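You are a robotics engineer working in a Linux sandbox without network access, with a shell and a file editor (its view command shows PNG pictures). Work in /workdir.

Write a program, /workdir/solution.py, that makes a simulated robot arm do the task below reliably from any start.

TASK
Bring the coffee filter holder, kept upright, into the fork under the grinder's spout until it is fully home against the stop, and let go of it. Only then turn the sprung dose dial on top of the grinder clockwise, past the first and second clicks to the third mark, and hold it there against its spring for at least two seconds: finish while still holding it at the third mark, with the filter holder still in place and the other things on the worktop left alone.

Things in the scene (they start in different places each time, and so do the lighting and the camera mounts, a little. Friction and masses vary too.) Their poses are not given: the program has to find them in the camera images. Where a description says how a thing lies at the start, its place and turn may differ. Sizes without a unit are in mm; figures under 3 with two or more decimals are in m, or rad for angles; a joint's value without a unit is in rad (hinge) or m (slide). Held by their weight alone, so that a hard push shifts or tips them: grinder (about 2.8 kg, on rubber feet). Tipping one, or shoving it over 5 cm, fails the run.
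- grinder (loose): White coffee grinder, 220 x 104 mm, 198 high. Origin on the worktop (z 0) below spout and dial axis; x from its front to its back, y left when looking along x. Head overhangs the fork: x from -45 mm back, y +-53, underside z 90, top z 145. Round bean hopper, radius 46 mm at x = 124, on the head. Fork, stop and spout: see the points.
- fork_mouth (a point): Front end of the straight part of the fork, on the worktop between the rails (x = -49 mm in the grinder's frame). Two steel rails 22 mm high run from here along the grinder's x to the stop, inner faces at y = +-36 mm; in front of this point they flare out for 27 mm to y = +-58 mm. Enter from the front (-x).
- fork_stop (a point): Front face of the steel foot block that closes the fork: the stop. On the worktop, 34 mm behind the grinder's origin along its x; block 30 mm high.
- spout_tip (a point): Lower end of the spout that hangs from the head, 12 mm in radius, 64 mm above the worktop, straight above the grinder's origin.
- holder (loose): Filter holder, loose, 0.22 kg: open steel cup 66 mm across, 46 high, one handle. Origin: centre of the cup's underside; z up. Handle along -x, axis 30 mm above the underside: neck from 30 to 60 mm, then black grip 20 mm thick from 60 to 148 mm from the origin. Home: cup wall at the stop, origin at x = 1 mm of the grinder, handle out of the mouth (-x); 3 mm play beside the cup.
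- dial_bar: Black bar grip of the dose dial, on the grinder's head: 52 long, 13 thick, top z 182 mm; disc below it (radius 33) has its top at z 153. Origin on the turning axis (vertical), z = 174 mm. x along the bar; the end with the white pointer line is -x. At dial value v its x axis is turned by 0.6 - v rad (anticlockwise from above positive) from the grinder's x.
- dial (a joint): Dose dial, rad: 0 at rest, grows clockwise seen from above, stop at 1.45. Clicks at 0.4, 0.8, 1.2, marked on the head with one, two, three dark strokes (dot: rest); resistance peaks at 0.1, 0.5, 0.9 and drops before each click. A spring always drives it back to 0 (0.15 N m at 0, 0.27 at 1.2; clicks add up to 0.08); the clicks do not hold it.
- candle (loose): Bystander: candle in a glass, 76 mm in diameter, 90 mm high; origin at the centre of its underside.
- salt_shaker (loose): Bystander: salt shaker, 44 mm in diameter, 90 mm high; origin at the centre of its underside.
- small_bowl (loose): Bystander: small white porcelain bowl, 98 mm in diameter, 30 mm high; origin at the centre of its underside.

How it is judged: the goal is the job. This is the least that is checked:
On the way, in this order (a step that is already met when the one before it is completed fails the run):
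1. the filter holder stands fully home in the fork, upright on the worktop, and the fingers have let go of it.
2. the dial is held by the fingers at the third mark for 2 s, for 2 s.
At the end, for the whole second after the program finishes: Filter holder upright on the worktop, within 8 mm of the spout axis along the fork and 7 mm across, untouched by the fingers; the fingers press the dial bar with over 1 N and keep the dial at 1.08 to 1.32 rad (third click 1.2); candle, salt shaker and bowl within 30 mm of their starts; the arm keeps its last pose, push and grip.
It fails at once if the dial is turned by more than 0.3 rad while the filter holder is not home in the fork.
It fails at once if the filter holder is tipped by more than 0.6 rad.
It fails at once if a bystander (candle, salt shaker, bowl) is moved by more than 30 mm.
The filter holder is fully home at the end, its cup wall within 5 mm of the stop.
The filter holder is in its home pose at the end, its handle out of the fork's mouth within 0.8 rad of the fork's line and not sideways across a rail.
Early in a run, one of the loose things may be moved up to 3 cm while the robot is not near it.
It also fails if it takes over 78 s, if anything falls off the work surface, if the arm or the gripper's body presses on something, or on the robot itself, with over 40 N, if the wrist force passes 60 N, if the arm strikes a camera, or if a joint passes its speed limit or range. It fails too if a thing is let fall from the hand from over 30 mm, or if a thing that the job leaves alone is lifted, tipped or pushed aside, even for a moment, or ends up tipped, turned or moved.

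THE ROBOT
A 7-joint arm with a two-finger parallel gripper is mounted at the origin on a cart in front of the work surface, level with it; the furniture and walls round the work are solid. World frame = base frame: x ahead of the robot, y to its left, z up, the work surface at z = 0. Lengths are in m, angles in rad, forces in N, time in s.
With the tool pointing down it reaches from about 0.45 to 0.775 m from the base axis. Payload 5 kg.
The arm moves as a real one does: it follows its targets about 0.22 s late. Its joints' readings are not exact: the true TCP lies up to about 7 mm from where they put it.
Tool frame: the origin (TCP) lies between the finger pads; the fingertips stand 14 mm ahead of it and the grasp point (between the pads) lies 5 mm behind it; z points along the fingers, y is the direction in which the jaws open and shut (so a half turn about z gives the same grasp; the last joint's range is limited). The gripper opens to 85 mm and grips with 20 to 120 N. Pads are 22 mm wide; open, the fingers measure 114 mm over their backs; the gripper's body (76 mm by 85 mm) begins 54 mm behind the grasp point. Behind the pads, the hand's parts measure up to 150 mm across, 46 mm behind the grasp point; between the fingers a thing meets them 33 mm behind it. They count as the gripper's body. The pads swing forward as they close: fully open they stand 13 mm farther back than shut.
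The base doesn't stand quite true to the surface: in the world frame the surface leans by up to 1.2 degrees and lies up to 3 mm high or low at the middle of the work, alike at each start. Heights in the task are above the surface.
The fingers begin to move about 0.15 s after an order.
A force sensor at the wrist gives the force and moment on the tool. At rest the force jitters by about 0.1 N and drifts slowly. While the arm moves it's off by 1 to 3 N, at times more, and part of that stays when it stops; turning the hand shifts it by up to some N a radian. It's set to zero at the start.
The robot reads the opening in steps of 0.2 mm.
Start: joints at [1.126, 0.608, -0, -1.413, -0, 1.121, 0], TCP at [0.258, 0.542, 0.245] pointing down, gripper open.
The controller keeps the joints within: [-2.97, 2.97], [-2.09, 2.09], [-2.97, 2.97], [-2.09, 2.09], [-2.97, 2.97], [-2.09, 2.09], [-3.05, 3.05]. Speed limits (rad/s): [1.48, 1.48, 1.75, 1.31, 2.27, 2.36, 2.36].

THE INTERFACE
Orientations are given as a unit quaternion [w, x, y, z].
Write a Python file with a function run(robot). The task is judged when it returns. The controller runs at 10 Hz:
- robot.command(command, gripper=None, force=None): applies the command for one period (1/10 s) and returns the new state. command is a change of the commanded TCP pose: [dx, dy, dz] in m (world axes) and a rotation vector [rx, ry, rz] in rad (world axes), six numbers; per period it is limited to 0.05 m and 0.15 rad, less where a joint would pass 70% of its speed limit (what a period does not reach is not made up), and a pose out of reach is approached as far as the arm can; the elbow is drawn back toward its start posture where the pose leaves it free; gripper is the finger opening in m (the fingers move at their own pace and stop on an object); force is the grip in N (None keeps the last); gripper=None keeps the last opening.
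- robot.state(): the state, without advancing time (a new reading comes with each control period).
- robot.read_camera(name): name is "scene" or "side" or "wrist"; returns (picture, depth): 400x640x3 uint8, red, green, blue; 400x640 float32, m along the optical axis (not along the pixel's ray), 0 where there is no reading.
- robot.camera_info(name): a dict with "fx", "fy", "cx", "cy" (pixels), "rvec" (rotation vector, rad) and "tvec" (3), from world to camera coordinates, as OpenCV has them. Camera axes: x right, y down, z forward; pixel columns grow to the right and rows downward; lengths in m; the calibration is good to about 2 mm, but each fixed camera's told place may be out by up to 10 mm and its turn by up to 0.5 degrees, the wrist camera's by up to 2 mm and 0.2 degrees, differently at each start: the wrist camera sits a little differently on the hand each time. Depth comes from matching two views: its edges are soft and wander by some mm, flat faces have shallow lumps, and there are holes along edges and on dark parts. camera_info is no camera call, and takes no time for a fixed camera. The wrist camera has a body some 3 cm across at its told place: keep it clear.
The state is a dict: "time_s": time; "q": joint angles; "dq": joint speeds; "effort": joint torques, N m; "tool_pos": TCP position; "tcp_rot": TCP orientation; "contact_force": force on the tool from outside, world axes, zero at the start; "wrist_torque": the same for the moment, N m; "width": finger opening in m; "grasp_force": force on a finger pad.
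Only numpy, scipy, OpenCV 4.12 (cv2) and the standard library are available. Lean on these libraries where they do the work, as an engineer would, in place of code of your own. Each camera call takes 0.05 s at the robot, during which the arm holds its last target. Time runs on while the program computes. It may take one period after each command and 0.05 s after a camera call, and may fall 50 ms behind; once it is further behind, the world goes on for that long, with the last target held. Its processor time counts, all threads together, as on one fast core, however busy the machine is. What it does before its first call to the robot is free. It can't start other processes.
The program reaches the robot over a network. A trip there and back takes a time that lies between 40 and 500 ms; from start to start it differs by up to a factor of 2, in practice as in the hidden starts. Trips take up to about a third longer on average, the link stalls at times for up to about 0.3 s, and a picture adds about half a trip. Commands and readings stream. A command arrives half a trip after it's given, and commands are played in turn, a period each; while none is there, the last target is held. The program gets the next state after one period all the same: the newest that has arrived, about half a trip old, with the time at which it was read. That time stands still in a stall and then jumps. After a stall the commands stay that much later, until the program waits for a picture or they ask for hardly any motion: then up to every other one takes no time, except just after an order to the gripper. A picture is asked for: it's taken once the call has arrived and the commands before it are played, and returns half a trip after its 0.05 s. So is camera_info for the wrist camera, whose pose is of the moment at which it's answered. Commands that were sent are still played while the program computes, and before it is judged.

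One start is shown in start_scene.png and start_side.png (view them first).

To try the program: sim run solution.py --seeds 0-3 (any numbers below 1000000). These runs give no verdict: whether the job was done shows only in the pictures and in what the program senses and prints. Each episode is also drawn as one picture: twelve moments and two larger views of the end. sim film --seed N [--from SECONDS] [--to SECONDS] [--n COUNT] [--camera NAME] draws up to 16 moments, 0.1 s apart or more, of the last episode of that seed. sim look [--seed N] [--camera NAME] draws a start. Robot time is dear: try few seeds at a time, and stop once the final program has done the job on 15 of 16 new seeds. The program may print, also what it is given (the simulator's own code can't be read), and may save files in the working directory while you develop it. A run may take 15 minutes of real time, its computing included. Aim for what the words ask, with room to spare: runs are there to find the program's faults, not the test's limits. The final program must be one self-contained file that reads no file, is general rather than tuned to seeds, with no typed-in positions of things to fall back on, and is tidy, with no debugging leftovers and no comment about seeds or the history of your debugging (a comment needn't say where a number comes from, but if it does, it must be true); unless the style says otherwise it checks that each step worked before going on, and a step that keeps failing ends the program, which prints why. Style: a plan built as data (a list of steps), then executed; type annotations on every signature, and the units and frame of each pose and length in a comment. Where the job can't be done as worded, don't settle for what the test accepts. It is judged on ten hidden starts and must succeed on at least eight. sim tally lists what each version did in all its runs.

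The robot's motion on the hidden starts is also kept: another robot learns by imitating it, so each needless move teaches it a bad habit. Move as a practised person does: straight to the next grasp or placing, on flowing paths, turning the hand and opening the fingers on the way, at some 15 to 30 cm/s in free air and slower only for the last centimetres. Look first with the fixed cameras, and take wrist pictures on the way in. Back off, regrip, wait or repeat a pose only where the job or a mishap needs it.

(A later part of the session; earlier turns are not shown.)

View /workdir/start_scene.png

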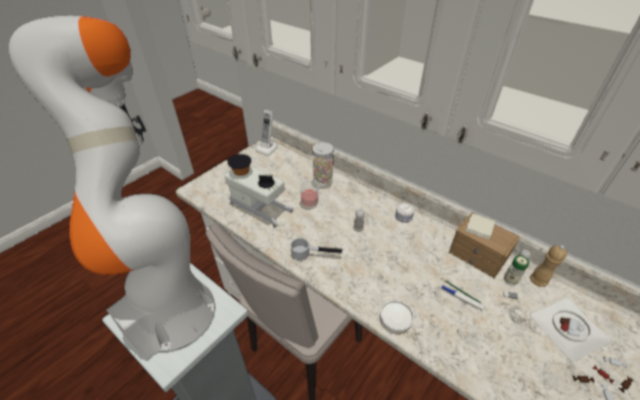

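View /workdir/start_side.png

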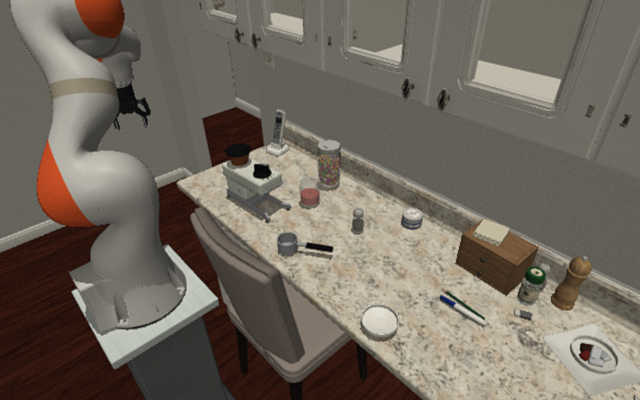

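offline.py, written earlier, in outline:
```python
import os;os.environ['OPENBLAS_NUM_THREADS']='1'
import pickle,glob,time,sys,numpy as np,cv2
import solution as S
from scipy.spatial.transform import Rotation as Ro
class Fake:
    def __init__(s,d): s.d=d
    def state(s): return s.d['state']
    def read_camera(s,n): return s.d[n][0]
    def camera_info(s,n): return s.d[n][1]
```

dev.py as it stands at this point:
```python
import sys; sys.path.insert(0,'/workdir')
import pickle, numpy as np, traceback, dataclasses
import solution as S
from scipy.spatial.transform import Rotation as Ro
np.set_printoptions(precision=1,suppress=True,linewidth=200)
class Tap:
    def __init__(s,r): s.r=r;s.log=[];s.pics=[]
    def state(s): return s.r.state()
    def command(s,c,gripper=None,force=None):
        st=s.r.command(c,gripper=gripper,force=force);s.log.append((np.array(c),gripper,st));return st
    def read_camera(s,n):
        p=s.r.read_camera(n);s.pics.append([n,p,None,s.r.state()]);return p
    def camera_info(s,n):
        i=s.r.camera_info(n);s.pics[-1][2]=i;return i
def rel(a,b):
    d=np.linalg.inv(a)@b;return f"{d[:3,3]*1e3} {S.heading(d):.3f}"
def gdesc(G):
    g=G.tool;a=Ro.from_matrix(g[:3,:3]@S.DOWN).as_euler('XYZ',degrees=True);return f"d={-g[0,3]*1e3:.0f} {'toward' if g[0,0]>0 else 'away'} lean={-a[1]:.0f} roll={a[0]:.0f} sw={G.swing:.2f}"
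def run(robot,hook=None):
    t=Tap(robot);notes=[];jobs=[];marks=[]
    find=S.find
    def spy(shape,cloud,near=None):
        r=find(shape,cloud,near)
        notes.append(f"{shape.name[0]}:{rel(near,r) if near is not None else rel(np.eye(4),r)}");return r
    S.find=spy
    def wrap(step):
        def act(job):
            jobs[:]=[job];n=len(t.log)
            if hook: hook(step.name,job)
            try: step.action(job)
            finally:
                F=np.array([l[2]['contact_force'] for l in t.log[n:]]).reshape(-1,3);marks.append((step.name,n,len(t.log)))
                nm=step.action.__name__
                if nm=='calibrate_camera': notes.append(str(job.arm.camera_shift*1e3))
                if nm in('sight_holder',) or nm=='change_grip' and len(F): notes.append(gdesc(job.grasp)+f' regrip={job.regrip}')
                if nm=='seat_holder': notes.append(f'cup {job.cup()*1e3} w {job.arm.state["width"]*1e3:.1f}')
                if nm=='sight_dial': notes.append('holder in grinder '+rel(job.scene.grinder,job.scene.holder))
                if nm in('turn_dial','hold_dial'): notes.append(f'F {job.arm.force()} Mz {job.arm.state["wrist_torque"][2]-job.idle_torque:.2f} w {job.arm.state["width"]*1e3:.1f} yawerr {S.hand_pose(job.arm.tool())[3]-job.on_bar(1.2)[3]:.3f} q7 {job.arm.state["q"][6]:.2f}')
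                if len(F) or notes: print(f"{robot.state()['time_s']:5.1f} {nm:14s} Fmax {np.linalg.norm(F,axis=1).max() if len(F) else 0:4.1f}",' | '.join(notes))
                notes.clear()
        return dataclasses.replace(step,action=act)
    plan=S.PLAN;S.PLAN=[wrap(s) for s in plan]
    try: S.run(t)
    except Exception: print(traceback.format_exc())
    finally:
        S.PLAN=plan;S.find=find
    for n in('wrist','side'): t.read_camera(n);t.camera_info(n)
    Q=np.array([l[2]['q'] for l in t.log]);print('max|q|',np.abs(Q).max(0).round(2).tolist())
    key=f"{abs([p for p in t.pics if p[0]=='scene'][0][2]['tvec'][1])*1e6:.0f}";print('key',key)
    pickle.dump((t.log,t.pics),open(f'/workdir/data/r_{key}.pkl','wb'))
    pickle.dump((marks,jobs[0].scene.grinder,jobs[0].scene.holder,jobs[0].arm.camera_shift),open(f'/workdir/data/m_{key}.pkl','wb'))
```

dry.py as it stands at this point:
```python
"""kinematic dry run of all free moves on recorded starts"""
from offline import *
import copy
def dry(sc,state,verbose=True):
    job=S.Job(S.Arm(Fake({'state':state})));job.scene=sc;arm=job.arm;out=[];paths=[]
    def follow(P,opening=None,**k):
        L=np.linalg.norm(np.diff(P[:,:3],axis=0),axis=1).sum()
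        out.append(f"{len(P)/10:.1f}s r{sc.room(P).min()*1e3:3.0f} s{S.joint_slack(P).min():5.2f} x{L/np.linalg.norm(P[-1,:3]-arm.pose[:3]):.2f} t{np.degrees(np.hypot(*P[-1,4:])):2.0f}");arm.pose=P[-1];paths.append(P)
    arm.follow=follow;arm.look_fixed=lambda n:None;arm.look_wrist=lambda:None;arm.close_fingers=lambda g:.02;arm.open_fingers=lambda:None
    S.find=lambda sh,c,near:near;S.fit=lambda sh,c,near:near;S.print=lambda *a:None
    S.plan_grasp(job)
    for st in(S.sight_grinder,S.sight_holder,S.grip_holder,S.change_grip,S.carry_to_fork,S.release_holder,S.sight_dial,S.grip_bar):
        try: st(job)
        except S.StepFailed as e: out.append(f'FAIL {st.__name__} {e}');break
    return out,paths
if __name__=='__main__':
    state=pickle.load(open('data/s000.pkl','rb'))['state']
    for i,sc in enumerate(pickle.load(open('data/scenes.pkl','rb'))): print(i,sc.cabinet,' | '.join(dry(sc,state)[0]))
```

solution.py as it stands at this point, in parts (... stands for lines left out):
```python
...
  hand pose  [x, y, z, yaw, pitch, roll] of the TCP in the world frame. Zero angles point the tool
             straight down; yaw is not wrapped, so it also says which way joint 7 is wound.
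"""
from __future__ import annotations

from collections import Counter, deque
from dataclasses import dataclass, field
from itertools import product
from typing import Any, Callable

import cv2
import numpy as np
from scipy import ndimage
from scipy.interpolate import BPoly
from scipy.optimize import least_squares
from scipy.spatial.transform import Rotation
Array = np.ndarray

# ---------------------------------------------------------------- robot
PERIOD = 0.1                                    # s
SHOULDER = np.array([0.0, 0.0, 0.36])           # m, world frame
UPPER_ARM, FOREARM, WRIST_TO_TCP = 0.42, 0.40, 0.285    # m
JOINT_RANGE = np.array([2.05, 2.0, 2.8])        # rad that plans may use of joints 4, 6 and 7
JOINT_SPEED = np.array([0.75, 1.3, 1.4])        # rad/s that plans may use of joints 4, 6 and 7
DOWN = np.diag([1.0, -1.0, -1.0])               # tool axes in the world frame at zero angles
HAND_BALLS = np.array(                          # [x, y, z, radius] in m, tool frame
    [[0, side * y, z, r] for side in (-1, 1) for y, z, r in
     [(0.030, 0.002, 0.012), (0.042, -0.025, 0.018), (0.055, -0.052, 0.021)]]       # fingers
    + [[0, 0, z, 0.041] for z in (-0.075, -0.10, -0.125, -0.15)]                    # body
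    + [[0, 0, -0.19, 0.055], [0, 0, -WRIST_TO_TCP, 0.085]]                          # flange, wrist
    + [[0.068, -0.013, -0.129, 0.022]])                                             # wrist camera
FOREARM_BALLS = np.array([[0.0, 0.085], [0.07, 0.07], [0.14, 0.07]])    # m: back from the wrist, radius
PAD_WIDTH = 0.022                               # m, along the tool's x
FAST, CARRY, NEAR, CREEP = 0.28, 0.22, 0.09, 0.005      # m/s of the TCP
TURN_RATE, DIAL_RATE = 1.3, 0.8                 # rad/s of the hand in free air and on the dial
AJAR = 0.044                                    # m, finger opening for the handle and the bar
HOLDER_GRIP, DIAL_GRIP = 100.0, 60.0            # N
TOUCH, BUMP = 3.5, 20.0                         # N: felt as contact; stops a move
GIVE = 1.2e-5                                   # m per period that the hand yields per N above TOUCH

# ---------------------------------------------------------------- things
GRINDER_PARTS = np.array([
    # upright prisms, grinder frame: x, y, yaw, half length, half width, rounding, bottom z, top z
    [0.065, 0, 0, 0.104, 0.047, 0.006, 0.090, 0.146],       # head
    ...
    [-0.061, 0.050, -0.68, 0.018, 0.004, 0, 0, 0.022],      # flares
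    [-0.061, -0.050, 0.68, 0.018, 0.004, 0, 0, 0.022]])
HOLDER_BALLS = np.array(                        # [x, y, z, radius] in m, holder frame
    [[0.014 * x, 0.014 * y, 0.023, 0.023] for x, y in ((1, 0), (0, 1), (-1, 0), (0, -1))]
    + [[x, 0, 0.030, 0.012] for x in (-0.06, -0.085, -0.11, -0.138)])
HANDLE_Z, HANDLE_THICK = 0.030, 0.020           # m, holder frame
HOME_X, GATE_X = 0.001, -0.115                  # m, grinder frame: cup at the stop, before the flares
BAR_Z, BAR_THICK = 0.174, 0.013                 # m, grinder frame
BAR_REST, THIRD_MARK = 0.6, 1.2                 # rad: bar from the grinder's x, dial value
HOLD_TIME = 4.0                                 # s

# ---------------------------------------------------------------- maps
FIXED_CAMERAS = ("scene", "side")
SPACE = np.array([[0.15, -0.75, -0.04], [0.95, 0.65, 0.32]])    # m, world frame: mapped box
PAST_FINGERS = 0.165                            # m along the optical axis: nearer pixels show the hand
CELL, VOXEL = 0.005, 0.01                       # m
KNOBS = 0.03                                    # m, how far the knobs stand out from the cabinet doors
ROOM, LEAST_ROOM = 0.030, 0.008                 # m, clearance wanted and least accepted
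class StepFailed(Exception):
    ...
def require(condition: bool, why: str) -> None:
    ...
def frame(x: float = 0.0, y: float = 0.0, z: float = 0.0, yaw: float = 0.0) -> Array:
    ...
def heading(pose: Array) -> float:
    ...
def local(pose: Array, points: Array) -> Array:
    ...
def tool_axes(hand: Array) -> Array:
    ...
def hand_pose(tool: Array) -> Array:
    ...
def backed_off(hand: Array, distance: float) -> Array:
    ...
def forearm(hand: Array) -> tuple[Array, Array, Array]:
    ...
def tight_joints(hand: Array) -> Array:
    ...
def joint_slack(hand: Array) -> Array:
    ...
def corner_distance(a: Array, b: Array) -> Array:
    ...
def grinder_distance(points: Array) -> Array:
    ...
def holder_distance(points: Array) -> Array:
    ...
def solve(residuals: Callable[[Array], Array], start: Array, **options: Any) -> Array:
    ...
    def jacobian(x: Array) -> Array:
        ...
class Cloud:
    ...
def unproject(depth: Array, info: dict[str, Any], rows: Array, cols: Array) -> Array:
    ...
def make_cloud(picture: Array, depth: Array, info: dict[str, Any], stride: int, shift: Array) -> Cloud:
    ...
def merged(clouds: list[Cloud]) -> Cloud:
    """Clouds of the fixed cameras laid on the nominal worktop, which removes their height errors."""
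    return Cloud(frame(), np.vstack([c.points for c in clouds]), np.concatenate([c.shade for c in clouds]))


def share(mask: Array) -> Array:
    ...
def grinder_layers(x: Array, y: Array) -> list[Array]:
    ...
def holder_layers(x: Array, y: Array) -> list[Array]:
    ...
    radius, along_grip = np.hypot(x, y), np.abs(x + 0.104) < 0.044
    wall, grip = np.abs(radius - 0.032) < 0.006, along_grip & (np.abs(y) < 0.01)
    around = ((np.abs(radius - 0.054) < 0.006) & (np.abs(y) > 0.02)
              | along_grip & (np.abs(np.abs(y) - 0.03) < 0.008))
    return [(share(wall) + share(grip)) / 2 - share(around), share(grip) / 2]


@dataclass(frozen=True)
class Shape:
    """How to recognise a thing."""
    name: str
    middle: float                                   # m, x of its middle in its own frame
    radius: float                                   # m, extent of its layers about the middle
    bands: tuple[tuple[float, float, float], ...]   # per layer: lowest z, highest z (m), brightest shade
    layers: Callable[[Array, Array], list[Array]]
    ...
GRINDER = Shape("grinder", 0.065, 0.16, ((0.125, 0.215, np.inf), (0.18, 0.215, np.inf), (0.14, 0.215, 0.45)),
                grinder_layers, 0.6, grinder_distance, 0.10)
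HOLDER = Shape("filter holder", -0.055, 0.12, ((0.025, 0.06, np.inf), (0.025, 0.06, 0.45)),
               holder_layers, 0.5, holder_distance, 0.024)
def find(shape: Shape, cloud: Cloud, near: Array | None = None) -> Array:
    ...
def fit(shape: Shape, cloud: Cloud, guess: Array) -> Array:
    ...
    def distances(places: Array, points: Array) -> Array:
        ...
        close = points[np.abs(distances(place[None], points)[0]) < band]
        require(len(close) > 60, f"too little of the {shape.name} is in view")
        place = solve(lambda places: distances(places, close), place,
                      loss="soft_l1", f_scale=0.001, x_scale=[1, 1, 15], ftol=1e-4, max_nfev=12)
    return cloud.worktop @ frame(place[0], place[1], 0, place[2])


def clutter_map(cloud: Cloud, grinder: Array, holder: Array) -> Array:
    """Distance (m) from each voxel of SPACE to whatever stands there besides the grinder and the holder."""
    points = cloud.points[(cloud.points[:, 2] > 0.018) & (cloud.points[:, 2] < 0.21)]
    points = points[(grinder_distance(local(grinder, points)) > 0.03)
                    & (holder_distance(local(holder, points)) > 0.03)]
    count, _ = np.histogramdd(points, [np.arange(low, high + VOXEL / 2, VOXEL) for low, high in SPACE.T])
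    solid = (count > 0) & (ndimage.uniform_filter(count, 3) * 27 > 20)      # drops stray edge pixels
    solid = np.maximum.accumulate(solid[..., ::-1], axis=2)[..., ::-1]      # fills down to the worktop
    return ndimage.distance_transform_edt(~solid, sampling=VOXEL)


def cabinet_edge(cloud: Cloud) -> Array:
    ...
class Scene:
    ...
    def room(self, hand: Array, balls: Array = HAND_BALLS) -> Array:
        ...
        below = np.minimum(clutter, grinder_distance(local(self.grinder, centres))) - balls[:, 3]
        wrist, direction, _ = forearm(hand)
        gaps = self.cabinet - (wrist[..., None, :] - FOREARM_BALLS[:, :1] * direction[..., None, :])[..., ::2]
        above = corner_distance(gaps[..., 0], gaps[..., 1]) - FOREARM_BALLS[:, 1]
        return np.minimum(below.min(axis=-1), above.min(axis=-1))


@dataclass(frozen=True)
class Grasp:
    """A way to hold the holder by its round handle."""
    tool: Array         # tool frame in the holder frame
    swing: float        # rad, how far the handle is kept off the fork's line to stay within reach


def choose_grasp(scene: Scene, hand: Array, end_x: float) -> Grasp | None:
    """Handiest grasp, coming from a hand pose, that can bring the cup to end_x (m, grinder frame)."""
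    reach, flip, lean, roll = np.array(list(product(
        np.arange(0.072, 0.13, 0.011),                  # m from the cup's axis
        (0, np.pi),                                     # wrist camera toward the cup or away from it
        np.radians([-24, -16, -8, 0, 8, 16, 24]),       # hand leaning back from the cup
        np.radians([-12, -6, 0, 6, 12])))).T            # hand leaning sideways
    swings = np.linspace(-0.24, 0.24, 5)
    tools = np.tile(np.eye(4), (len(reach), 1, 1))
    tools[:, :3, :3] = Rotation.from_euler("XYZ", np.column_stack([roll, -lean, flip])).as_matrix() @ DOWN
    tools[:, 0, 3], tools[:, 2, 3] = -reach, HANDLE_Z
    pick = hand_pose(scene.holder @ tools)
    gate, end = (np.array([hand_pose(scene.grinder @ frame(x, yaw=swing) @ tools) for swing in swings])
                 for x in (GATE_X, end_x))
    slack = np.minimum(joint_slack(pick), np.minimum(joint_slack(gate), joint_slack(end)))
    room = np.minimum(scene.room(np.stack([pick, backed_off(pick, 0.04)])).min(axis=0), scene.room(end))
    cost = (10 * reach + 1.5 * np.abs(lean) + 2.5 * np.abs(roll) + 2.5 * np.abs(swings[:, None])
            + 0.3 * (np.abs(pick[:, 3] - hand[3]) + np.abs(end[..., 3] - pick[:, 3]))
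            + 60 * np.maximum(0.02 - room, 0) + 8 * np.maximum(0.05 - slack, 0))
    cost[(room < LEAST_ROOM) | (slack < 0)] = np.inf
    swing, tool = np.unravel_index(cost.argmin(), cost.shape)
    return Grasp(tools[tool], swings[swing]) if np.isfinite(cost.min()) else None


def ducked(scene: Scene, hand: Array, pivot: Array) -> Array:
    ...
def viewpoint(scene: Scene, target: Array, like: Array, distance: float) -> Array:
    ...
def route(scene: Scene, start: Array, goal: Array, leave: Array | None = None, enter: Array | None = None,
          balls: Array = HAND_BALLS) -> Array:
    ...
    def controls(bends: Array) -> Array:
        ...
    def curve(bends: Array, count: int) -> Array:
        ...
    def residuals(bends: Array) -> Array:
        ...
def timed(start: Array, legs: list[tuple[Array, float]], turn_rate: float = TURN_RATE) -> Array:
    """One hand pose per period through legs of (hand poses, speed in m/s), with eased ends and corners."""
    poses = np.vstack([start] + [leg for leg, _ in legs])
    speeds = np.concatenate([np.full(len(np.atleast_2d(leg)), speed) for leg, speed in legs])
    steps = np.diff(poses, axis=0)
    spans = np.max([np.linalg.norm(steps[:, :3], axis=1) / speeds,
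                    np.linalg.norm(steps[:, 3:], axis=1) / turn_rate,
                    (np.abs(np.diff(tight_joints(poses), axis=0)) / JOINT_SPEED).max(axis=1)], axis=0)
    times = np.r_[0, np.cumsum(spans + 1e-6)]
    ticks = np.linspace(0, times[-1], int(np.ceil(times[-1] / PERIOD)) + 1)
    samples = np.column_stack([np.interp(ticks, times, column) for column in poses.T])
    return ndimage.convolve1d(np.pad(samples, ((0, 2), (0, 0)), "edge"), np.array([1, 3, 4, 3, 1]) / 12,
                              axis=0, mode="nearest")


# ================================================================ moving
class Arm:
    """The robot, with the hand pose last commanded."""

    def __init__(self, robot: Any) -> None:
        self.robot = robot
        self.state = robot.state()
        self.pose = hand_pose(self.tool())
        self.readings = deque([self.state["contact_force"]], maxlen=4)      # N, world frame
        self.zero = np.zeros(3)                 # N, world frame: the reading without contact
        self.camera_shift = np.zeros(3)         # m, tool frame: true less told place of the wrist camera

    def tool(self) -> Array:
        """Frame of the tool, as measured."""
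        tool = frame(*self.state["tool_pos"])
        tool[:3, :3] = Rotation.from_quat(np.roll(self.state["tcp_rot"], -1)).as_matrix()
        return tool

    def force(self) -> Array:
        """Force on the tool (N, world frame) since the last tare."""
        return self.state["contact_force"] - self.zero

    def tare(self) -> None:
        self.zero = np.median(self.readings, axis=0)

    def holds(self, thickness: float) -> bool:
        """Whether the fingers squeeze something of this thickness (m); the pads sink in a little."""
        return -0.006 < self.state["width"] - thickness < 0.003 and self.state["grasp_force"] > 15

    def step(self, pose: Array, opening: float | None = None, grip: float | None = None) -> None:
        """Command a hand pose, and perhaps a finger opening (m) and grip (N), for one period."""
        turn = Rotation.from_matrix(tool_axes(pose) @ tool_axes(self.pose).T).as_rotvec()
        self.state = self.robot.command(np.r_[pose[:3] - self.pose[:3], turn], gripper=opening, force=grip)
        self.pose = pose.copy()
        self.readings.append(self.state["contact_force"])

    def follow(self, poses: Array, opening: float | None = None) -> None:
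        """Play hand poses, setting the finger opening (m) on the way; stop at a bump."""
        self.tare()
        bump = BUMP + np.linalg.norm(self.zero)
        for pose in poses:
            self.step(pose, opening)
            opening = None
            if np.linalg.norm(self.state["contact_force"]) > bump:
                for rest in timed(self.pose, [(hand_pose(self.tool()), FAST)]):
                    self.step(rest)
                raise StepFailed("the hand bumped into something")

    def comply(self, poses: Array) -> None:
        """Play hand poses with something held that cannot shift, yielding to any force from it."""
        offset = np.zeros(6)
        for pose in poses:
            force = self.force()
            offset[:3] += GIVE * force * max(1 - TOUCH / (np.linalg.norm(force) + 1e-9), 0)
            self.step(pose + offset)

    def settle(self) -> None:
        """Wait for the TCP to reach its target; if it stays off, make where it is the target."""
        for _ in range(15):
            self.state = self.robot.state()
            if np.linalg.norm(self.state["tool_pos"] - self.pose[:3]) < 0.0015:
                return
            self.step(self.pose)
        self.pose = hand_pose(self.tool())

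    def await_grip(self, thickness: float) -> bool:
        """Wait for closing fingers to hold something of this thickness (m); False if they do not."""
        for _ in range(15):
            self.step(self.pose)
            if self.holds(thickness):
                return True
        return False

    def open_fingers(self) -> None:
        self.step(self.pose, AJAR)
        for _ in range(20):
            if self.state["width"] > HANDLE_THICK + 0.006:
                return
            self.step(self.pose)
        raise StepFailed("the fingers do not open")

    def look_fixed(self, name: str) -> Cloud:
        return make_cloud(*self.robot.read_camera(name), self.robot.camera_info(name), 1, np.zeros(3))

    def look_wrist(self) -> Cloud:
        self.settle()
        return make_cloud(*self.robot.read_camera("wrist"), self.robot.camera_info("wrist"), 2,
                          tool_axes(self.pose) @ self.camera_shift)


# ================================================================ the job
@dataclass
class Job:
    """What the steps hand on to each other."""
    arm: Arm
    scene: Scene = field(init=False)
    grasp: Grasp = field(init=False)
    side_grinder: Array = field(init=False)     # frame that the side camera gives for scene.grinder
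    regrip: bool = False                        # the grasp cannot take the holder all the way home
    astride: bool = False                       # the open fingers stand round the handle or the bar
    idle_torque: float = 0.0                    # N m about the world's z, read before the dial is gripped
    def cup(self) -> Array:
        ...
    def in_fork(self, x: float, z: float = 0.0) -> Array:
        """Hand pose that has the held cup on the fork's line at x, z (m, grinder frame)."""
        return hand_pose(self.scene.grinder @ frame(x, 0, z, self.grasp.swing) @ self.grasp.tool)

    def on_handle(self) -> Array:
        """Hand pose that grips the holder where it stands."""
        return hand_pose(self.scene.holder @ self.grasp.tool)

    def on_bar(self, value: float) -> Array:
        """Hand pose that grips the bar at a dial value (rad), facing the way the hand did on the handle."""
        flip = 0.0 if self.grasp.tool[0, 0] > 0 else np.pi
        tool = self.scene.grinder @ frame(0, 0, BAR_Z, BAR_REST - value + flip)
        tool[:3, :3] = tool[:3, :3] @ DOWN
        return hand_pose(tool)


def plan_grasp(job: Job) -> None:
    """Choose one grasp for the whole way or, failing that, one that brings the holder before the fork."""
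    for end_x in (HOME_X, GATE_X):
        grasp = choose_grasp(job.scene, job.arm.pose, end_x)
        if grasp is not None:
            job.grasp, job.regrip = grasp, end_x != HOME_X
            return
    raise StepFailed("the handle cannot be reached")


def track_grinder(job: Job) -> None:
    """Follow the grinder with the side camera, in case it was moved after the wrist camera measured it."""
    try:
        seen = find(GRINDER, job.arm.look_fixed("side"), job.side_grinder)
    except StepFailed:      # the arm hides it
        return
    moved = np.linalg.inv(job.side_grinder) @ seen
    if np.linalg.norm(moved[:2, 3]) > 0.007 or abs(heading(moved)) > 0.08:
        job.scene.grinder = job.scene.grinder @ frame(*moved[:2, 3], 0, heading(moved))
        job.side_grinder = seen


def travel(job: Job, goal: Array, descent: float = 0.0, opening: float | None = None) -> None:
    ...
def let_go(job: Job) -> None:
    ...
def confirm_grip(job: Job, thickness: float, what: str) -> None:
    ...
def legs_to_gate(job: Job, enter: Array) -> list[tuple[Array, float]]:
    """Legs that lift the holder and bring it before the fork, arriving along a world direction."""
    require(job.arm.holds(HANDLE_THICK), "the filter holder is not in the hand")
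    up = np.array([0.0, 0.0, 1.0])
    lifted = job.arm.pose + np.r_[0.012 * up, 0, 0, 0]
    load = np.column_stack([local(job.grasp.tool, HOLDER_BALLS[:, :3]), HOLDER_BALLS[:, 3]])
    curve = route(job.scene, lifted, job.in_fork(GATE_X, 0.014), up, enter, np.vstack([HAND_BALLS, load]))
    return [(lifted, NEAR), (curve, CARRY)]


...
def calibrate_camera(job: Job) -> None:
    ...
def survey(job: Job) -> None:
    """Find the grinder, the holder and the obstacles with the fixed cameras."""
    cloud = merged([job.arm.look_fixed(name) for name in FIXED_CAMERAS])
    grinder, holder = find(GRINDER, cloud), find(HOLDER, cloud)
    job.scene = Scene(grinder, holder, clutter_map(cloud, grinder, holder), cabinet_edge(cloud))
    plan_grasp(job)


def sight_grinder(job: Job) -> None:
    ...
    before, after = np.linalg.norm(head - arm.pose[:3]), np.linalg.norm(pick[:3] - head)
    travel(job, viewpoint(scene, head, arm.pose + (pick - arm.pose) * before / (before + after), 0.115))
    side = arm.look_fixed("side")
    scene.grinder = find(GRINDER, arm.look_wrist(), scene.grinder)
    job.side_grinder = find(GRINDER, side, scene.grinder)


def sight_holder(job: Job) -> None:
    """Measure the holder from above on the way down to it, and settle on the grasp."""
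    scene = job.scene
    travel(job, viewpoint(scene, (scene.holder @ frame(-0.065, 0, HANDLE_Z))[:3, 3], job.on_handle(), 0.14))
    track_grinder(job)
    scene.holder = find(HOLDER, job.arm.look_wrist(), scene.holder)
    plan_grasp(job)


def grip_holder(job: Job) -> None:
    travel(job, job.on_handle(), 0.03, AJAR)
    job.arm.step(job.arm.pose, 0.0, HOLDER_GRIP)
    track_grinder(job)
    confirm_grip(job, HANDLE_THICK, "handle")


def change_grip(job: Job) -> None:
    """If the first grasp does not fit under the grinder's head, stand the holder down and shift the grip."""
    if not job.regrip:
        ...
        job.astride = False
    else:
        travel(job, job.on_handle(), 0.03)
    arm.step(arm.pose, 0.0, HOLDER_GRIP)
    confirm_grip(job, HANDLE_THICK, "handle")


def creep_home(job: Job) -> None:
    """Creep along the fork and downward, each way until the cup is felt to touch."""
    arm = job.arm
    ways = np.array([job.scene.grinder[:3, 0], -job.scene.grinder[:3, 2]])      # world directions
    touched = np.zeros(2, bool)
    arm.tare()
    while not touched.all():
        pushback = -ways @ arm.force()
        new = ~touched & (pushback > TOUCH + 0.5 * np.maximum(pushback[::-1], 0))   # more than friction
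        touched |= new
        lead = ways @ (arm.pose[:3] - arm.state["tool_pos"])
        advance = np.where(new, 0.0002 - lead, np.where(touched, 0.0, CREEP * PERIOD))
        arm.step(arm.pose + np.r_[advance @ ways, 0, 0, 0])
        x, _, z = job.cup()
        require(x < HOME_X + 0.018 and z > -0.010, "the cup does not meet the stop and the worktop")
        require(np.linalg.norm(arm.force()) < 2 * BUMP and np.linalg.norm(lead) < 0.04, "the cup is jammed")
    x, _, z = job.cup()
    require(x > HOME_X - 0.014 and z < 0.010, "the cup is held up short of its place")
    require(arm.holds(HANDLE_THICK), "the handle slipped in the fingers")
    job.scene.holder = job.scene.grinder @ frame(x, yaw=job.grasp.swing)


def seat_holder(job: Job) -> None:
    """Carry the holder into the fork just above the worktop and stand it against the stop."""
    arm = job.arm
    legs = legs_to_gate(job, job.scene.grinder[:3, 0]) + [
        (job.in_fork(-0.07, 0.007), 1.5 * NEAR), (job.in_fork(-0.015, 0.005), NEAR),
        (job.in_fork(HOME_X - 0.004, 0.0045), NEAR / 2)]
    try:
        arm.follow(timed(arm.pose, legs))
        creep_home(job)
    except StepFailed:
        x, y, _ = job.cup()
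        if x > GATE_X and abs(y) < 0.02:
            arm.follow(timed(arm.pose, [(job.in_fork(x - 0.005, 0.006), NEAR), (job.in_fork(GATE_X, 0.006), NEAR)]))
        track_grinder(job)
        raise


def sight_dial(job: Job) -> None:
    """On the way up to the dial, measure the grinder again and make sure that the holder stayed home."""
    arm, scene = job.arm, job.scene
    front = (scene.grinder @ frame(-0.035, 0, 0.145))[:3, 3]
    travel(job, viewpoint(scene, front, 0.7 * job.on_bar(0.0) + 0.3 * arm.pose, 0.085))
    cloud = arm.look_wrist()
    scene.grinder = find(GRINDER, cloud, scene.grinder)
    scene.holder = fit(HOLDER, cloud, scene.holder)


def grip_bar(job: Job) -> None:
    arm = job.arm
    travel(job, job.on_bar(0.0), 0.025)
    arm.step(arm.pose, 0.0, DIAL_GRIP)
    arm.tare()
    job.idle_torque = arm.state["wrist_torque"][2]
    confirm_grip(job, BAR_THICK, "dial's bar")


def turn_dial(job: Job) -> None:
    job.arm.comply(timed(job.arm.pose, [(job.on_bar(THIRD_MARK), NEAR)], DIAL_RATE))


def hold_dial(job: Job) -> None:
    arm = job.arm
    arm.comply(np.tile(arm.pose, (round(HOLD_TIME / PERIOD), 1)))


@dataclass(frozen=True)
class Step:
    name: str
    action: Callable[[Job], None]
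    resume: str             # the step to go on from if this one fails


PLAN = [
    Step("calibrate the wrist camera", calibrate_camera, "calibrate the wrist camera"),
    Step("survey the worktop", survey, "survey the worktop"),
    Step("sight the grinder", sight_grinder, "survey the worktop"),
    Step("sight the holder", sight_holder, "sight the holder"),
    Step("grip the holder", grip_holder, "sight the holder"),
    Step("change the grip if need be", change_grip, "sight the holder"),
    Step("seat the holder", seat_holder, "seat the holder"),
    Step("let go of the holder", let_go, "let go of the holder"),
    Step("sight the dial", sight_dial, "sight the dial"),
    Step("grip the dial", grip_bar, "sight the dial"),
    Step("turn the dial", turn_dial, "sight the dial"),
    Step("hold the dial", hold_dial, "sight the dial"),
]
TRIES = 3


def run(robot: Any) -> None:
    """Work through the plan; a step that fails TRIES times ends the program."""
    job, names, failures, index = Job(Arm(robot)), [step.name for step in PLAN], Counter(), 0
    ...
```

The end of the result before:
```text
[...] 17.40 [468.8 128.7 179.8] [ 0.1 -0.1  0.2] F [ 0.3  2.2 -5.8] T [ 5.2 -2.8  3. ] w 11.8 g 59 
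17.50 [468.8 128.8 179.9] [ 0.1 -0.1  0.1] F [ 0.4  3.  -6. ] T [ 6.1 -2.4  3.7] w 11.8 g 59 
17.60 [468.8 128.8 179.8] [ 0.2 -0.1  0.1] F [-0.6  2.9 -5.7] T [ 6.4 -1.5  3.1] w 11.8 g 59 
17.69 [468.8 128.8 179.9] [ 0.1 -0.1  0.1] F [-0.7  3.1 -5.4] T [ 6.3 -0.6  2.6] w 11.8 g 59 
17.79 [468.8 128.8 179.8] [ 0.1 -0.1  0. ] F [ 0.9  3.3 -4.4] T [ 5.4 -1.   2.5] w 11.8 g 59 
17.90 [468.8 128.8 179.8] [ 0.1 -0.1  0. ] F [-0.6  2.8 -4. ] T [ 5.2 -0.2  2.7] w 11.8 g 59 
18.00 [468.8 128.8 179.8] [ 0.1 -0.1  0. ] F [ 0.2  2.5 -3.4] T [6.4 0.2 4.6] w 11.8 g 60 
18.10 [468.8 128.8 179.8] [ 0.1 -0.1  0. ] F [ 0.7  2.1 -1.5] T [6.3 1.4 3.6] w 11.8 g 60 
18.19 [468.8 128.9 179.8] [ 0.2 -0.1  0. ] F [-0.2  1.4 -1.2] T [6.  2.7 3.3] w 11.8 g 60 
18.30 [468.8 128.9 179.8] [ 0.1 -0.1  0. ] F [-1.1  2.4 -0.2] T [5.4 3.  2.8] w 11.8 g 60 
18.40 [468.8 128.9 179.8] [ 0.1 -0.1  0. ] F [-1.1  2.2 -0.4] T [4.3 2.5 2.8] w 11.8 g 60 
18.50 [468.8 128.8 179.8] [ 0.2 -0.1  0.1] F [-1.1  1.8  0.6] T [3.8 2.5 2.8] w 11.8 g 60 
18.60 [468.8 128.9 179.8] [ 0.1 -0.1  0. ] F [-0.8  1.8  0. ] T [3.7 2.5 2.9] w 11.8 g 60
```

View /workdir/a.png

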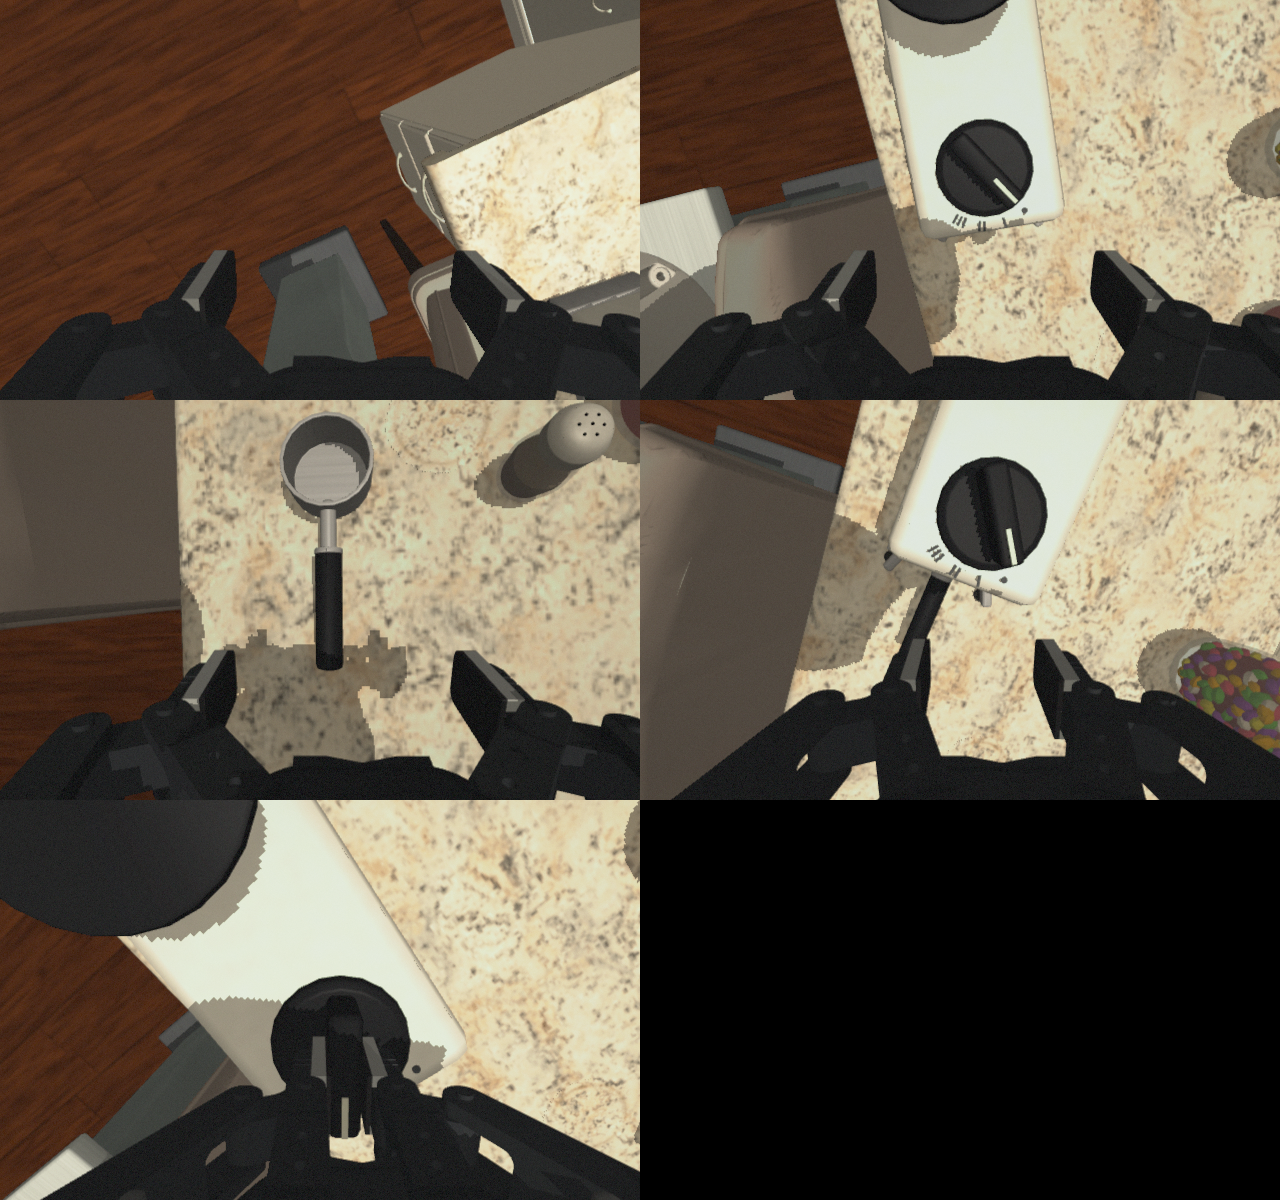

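```bash
cd /workdir; python3 - <<'E'
s=open('solution.py').read()
def rep(a,b):
    global s
    assert s.count(a)>=1,a
    s=s.replace(a,b)
def between(a,b,new):
    global s
    i=s.index(a);j=s.index(b,i) if b else len(s);s=s[:i]+new+s[j:]
rep("0.09, 0.005      # m/s of the TCP","0.09, 0.004      # m/s of the TCP")
rep("TOUCH, BUMP = 3.5, 20.0  ","TOUCH, BUMP = 3.0, 12.0  ")
rep("JOINT_SPEED =","DIAL_TWIST = 2.92                               # rad that the slow turn of the dial may use of joint 7\nJOINT_SPEED =")
rep("HOLD_TIME =","SPRING_TORQUE = (0.15, 0.55)                    # N m, range felt while the dial is wound up\nHOLD_TIME =")
between("def clutter_map","    points = points[(grinder",'''def clutter_map(cloud: Cloud, grinder: Array, holder: Array, top: float) -> Array:
    """Distance (m) from each voxel of SPACE to what stands below a height (m), bar the grinder and holder."""
    points = cloud.points[(cloud.points[:, 2] > 0.018) & (cloud.points[:, 2] < top)]
''')
rep("clutter_map(cloud, grinder, holder),","clutter_map(cloud, grinder, holder, 0.21),")
rep('''def choose_grasp(scene: Scene, hand: Array, end_x: float) -> Grasp | None:
    """Handiest grasp, coming from a hand pose, that can bring the cup to end_x (m, grinder frame)."""
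''','''def on_bar(grinder: Array, value: float, flip: float) -> Array:
    """Hand pose that grips the bar at a dial value (rad); flip (0 or pi) is the hand's way round."""
    tool = grinder @ frame(0, 0, BAR_Z, BAR_REST - value + flip)
    tool[:3, :3] = tool[:3, :3] @ DOWN
    return hand_pose(tool)


def bar_flips(grinder: Array) -> list[float]:
    """The ways round (rad) in which the hand can turn the dial all the way."""
    return [flip for flip in (0.0, np.pi)
            if -JOINT_RANGE[2] < tight_joints(on_bar(grinder, 0.0, flip))[2] < DIAL_TWIST - THIRD_MARK]


def choose_grasp(scene: Scene, hand: Array, end_x: float, least_room: float) -> Grasp | None:
    """Handiest grasp from a hand pose that brings the cup to end_x (m, grinder frame) with least_room (m)."""
''')
rep("""    cost = (10 * reach""","""    to_bar = np.min([np.abs(on_bar(scene.grinder, 0.0, way)[3] - end[..., 3]) for way in bar_flips(scene.grinder)], 0)
    cost = (10 * reach""")
rep("np.abs(end[..., 3] - pick[:, 3]))","np.abs(end[..., 3] - pick[:, 3]) + to_bar)")
rep("cost[(room < LEAST_ROOM)","cost[(room < least_room)")
rep("""    for end_x in (HOME_X, GATE_X):
        grasp = choose_grasp(job.scene, job.arm.pose, end_x)""","""    for end_x, least_room in ((HOME_X, LEAST_ROOM), (GATE_X, LEAST_ROOM), (GATE_X, 0.0)):
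        grasp = choose_grasp(job.scene, job.arm.pose, end_x, least_room)""")
rep("    idle_torque:","    flip: float = 0.0                           # rad, the hand's way round on the bar\n    idle_torque:")
between("\n    def on_bar(self","\n\ndef plan_grasp",'''
    def lined_up(self) -> bool:
        """Whether the held holder is on the fork's line, no farther out than the gate."""
        x, y, _ = self.cup()
        return x > GATE_X - 0.005 and abs(y) < 0.01 and abs(self.in_fork(x)[3] - self.arm.pose[3]) < 0.2
''')
rep("def track_grinder(job: Job) -> None:\n    \"\"\"Follow the grinder with the side camera,","def track_grinder(job: Job, side: Cloud) -> None:\n    \"\"\"Follow the grinder in the side camera,")
rep('find(GRINDER, job.arm.look_fixed("side"), job.side_grinder)','find(GRINDER, side, job.side_grinder)')
between("def sight_holder","def grip_holder",'''def sight_holder(job: Job) -> None:
    """Measure the holder from above on the way down to it, note whatever has moved, and settle on the grasp."""
    arm, scene = job.arm, job.scene
    travel(job, viewpoint(scene, (scene.holder @ frame(-0.065, 0, HANDLE_Z))[:3, 3], job.on_handle(), 0.14))
    side = arm.look_fixed("side")
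    track_grinder(job, side)
    wrist = arm.look_wrist()
    scene.holder = find(HOLDER, wrist, scene.holder)
    both = merged([side, Cloud(wrist.worktop, wrist.points[::3], wrist.shade[::3])])
    scene.clutter = np.minimum(scene.clutter, clutter_map(both, scene.grinder, scene.holder, 0.10))
    plan_grasp(job)


''')
rep("    track_grinder(job)\n    confirm","    track_grinder(job, job.arm.look_fixed(\"side\"))\n    confirm")
rep('''    require(job.arm.holds(HANDLE_THICK), "the filter holder is not in the hand")\n''','')
rep('Clouds of the fixed cameras laid','Clouds laid')
between("def creep_home","@dataclass(frozen=True)\nclass Step",'''def creep_home(job: Job) -> None:
    """Creep along the fork and downward, each way until the cup is felt to touch."""
    arm = job.arm
    ways = np.array([job.scene.grinder[:3, 0], -job.scene.grinder[:3, 2]])      # world directions
    felt = np.array([TOUCH, 0.6 * TOUCH])       # N: against the stop; as the worktop takes the weight
    touched = np.zeros(2, bool)
    arm.tare()
    while not touched.all():
        pushback = -ways @ arm.force()
        friction = np.array([0.5, 0.15]) * np.maximum(pushback[::-1], 0)
        new = ~touched & (pushback > felt + friction)
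        touched |= new
        lead = ways @ (arm.pose[:3] - arm.state["tool_pos"])
        advance = np.where(new, 0.0002 - lead, np.where(touched, 0.0, CREEP * PERIOD))
        arm.step(arm.pose + np.r_[advance @ ways, 0, 0, 0])
        x, _, z = job.cup()
        require(x < HOME_X + 0.018 and z > -0.010, "the cup does not meet the stop and the worktop")
        require(np.linalg.norm(arm.force()) < 35 and np.linalg.norm(lead) < 0.04, "the cup is jammed")
    require(x > HOME_X - 0.014 and z < 0.010, "the cup is held up short of its place")
    job.scene.holder = job.scene.grinder @ frame(x, yaw=job.grasp.swing)


def seat_holder(job: Job) -> None:
    """Carry the holder into the fork just above the worktop and stand it against the stop."""
    arm = job.arm
    require(arm.holds(HANDLE_THICK), "the filter holder is not in the hand")
    if job.lined_up():
        start = min(job.cup()[0], HOME_X - 0.005)
        legs = [(job.in_fork(start, 0.005), NEAR)]
    else:
        start, legs = GATE_X, legs_to_gate(job, job.scene.grinder[:3, 0])
    legs += [(job.in_fork(x, z), speed) for x, z, speed in WAY_IN if x > start]
    try:
        arm.follow(timed(arm.pose, legs))
        creep_home(job)
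    except StepFailed:
        x, y, _ = job.cup()
        if x > GATE_X and abs(y) < 0.02:
            arm.follow(timed(arm.pose, [(job.in_fork(x - 0.005, 0.006), NEAR), (job.in_fork(GATE_X, 0.006), NEAR)]))
        track_grinder(job, arm.look_fixed("side"))
        raise


def sight_dial(job: Job) -> None:
    """On the way up to the dial, measure the grinder again, and the handle that sticks out of its fork."""
    arm, scene = job.arm, job.scene
    job.flip = min(bar_flips(scene.grinder), key=lambda flip: abs(on_bar(scene.grinder, 0.0, flip)[3] - arm.pose[3]))
    like = on_bar(scene.grinder, 0.75 * BAR_REST, job.flip)
    like[4:] = (0.0 if job.flip else -0.2), 0.0     # facing the grinder, the camera must look ahead a little
    travel(job, viewpoint(scene, (scene.grinder @ frame(-0.042, 0, 0.145))[:3, 3], like, 0.085))
    cloud = arm.look_wrist()
    scene.grinder = find(GRINDER, cloud, scene.grinder)
    scene.holder = fit(HOLDER, cloud, scene.holder)


def confirm_home(job: Job) -> None:
    x, y, _ = local(job.scene.grinder, job.scene.holder[:3, 3])
    require(x > HOME_X - 0.0045 and abs(y) < 0.015, f"its cup is at x {x * 1000:.0f}, y {y * 1000:.0f} mm")


def grip_bar(job: Job) -> None:
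    arm = job.arm
    travel(job, on_bar(job.scene.grinder, 0.0, job.flip), 0.025)
    arm.step(arm.pose, 0.0, DIAL_GRIP)
    arm.tare()
    job.idle_torque = arm.state["wrist_torque"][2]
    confirm_grip(job, BAR_THICK, "dial's bar")


def wind(job: Job, value: float, wait: float) -> None:
    """Turn the gripped bar about its own axis to a dial value (rad) and stay there for a time (s)."""
    arm = job.arm
    goal = np.r_[arm.pose[:3], on_bar(job.scene.grinder, value, job.flip)[3:]]
    arm.comply(np.vstack([timed(arm.pose, [(goal, NEAR)], DIAL_RATE), np.tile(goal, (round(wait / PERIOD), 1))]))


def hold_at_mark(job: Job, wait: float) -> None:
    """Have the dial at the third mark for a time (s); if it is not felt there, ease it back and let go."""
    arm = job.arm
    wind(job, THIRD_MARK, wait)
    value = THIRD_MARK + on_bar(job.scene.grinder, THIRD_MARK, job.flip)[3] - hand_pose(arm.tool())[3]
    torque = arm.state["wrist_torque"][2] - job.idle_torque
    if not (arm.holds(BAR_THICK) and abs(value - THIRD_MARK) < 0.08 and SPRING_TORQUE[0] < torque < SPRING_TORQUE[1]):
        wind(job, 0.0, 0.3)
        let_go(job)
        raise StepFailed(f"the hand was at {value:.2f} rad and felt {torque:.2f} N m")


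''')
rep("BAR_Z, BAR_THICK =","""WAY_IN = [(-0.07, 0.007, 1.5 * NEAR), (-0.015, 0.005, NEAR),        # cup's x, z (m, grinder frame), m/s
          (HOME_X - 0.004, 0.004, NEAR / 2)]
BAR_Z, BAR_THICK =""")
rep('''    Step("grip the dial"''','''    Step("confirm that the holder is home", confirm_home, "grip the holder"),
    Step("grip the dial"''')
rep('''    Step("turn the dial", turn_dial, "sight the dial"),
    Step("hold the dial", hold_dial, "sight the dial"),''','''    Step("turn the dial", partial(hold_at_mark, wait=0.7), "sight the dial"),
    Step("hold the dial", partial(hold_at_mark, wait=HOLD_TIME), "sight the dial"),''')
rep("HOLD_TIME = 4.0 ","HOLD_TIME = 3.0 ")
rep("from itertools","from functools import partial\nfrom itertools")
open('solution.py','w').write(s)
s=open('dev.py').read()
s=s.replace("nm=step.action.__name__","nm=getattr(step.action,'__name__',step.name.split()[0]+'_dial')").replace("job.on_bar(1.2)","S.on_bar(job.scene.grinder,1.2,job.flip)")
open('dev.py','w').write(s)
E
cat > dry.py <<'E'
"""kinematic dry run of all free moves on recorded and random layouts"""
from offline import *
import copy
def dry(sc,state):
    job=S.Job(S.Arm(Fake({'state':state})));job.scene=sc;arm=job.arm;out=[];M=[]
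    def follow(P,opening=None,**k):
        B=S.HAND_BALLS
        if cur in(S.seat_holder,) or cur is S.change_grip and job.regrip: 
            B=np.vstack([B,np.column_stack([S.local(job.grasp.tool,S.HOLDER_BALLS[:,:3]),S.HOLDER_BALLS[:,3]])])
        cup=np.array([S.local(sc.grinder,p[:3]+S.tool_axes(p)@np.linalg.inv(job.grasp.tool)[:3,3]) for p in P])
        m=~((cup[:,0]>-.09)&(abs(cup[:,1])<.006)) if len(B)>len(S.HAND_BALLS) else np.ones(len(P),bool)
        r=min(sc.room(P).min(),sc.room(P[m],B).min() if m.any() else 1);sl=S.joint_slack(P).min()
        out.append(f"{len(P)/10:.1f}s r{r*1e3:3.0f} s{sl:5.2f}");arm.pose=P[-1];M.append((r,sl,len(P)/10))
    def tool():
        T=S.frame(*arm.pose[:3]);T[:3,:3]=S.tool_axes(arm.pose);return T
    C=S.Cloud(np.eye(4),np.zeros((3,3)),np.zeros(3))
    arm.tool=tool;arm.follow=follow;arm.look_fixed=lambda n:C;arm.look_wrist=lambda:C;arm.await_grip=arm.holds=lambda g:True;arm.open_fingers=lambda:None;arm.step=lambda *a:None
    S.find=S.fit=lambda sh,c,near:near;S.creep_home=lambda j:None;S.clutter_map=lambda *a:1.
    g=''
    for cur in(S.plan_grasp,S.sight_grinder,S.sight_holder,S.grip_holder,S.change_grip,S.seat_holder,S.let_go,S.sight_dial,S.grip_bar):
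        try: cur(job)
        except S.StepFailed as e: out.append(f'FAIL {cur.__name__} {e}');return g,out,None
        if cur is S.sight_holder: g=gdesc(job.grasp)+(' REGRIP' if job.regrip else '')
    return g,out,np.array(M)
if __name__=='__main__':
    state=pickle.load(open('data/s000.pkl','rb'))['state'];scenes=pickle.load(open('data/scenes.pkl','rb'))
    rng=np.random.default_rng(0);n=0;reg=0;T=[];bad=0
    for i in range(36+int(sys.argv[1])):
        sc=copy.copy(scenes[i%36])
        while i>=36:
            sc.grinder=S.frame(rng.uniform(.41,.525),rng.uniform(-.02,.29),0,rng.uniform(1.3,1.8))
            sc.holder=S.frame(rng.uniform(.385,.53),rng.uniform(-.44,-.07),0,rng.uniform(-np.pi,np.pi))
            c=(sc.holder[:3,:3]@S.HOLDER_BALLS[:,:3].T).T+sc.holder[:3,3];gp=(sc.holder@S.frame(-.1))[:2,3]
            cl=S.ndimage.map_coordinates(sc.clutter,((c-S.SPACE[0])/S.VOXEL-.5).T,order=1)-S.HOLDER_BALLS[:,3]
            if cl.min()>.03 and (S.grinder_distance(S.local(sc.grinder,c))-S.HOLDER_BALLS[:,3]).min()>.005 and np.hypot(*gp)>.39 and gp[0]<.58 and np.linalg.norm((sc.holder-sc.grinder)[:2,3])>.15: break
        d=f"{i} g{sc.grinder[:2,3]} {S.heading(sc.grinder):.2f} h{sc.holder[:2,3]} {S.heading(sc.holder):.2f}"
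        g,out,M=dry(sc,state);reg+='REGRIP' in g
        if M is not None:T.append(M[:,2].sum())
        if M is None or M[:-1,0].min()<.005 or M[-1,0]<.002 or M[:,1].min()<-.02 or T[-1]>15.5: print(d,g,' | '.join(out));bad+=1
    print('regrips',reg,'flagged',bad,'T',np.percentile(T,[5,50,95,100]))
E
python3 offline.py >/dev/null; python3 dry.py 400
```

```text
22 g[0.501 0.088] 1.60 h[ 0.424 -0.074] 1.82 d=116 toward lean=  16 roll=  -0 sw= 0.00 2.3s r 24 s 0.06 | 1.3s r 25 s 0.12 | 1.0s r 61 s 0.25 | 2.1s r  5 s 0.26 | 1.1s r 22 s 0.14 | 1.1s r  6 s 0.12
45 g[0.519 0.123] 1.68 h[ 0.457 -0.244] 1.80 d=116 toward lean=  16 roll=  -0 sw= 0.00 2.2s r 15 s 0.12 | 2.1s r 17 s 0.11 | 1.0s r 52 s 0.18 | FAIL seat_holder there is no clear way for the hand
117 g[0.522 0.002] 1.69 h[ 0.454 -0.392] -0.84 d=105 away   lean=  -0 roll=  -6 sw= 0.00 2.5s r 27 s 0.07 | 1.7s r 28 s 0.03 | 1.3s r 34 s 0.02 | 4.7s r-10 s 0.04 | 1.3s r 17 s 0.14 | 1.0s r  6 s 0.14
152 g[0.51  0.089] 1.77 h[ 0.52  -0.144] -0.65 d=105 away   lean=  -0 roll=  -0 sw= 0.00 2.2s r 15 s 0.18 | 1.1s r 18 s 0.08 | 1.1s r 41 s 0.05 | 4.7s r  3 s 0.06 | 1.3s r 21 s 0.16 | 1.0s r  6 s 0.17
166 g[0.504 0.056] 1.73 h[ 0.411 -0.262] -2.32 d=105 away   lean=  -0 roll=  -0 sw= 0.00 2.3s r 24 s 0.10 | 1.4s r 25 s 0.09 | 1.1s r 59 s 0.25 | 3.4s r-10 s 0.28 | 1.3s r 20 s 0.13 | 1.0s r  6 s 0.13
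189 g[0.522 0.062] 1.63 h[ 0.495 -0.386] 2.33 d=116 away   lean=  -0 roll=  -0 sw= 0.00 2.2s r 17 s 0.12 | 2.2s r 16 s 0.10 | 1.2s r 22 s 0.86 | 3.2s r-10 s 0.32 | 1.3s r 19 s 0.13 | 1.0s r  6 s 0.14
251 g[0.522 0.214] 1.36 h[ 0.521 -0.128] -0.35  1.9s r 15 s 0.31 | FAIL sight_holder there is no clear way for the hand
285 g[0.521 0.117] 1.49 h[ 0.465 -0.178] 0.90 d=116 toward lean=  16 roll=  -0 sw= 0.00 2.2s r 21 s 0.11 | 1.8s r 24 s 0.02 | 1.0s r 39 s 0.15 | 2.7s r  4 s 0.16 | 1.1s r 20 s 0.14 | 1.0s r  6 s 0.13
295 g[0.476 0.219] 1.58 h[ 0.529 -0.221] -0.50  1.8s r 21 s 0.28 | FAIL sight_holder there is no clear way for the hand
304 g[0.517 0.179] 1.74 h[ 0.439 -0.071] 2.11 d=116 away   lean=  -0 roll=  -0 sw= 0.00 1.8s r 20 s 0.26 | 1.4s r 22 s 0.11 | 1.2s r 56 s 0.16 | 2.4s r-12 s 0.31 | 1.3s r 17 s 0.21 | 1.0s r  6 s 0.25
305 g[0.493 0.001] 1.75 h[ 0.506 -0.313] -0.13 d=127 toward lean=   8 roll=  -0 sw= 0.00 2.4s r 25 s 0.07 | 1.5s r 28 s 0.06 | 1.1s r 46 s 0.06 | 3.2s r -3 s 0.07 | 1.1s r 23 s 0.19 | 1.0s r  6 s 0.14
332 g[0.525 0.059] 1.69 h[ 0.441 -0.415] -1.38 d=116 away   lean=  -0 roll=  -0 sw= 0.00 2.3s r 27 s 0.12 | 1.9s r 28 s 0.13 | 1.2s r 54 s 0.27 | 4.3s r  4 s 0.27 | 1.3s r 25 s 0.15 | 1.0s r  6 s 0.16
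343 g[0.513 0.163] 1.65 h[ 0.413 -0.411] 2.85 d=116 away   lean=  -0 roll=  -0 sw= 0.00 1.9s r 26 s 0.20 | 2.5s r 27 s 0.12 | 1.2s r 22 s 0.67 | 3.5s r -7 s 0.30 | 1.3s r 18 s 0.19 | 1.0s r  6 s 0.22
346 g[0.51  0.098] 1.65 h[ 0.409 -0.39 ] 0.84 d=116 toward lean=  16 roll=  -0 sw= 0.00 2.2s r 15 s 0.12 | 2.5s r 18 s 0.05 | 1.0s r 43 s 0.57 | 3.6s r -8 s 0.34 | 1.1s r 19 s 0.15 | 1.0s r  6 s 0.13
regrips 9 flagged 14 T [ 9.46 10.9  12.34 14.6 ]
Traceback (most recent call last):
  File "/workdir/offline.py", line 22, in <module>
    legs=S.carry_legs(job,sc.grinder[:3,0]);t2=time.process_time();P=legs[1][0]
         ^^^^^^^^^^^^
AttributeError: module 'solution' has no attribute 'carry_legs'
```

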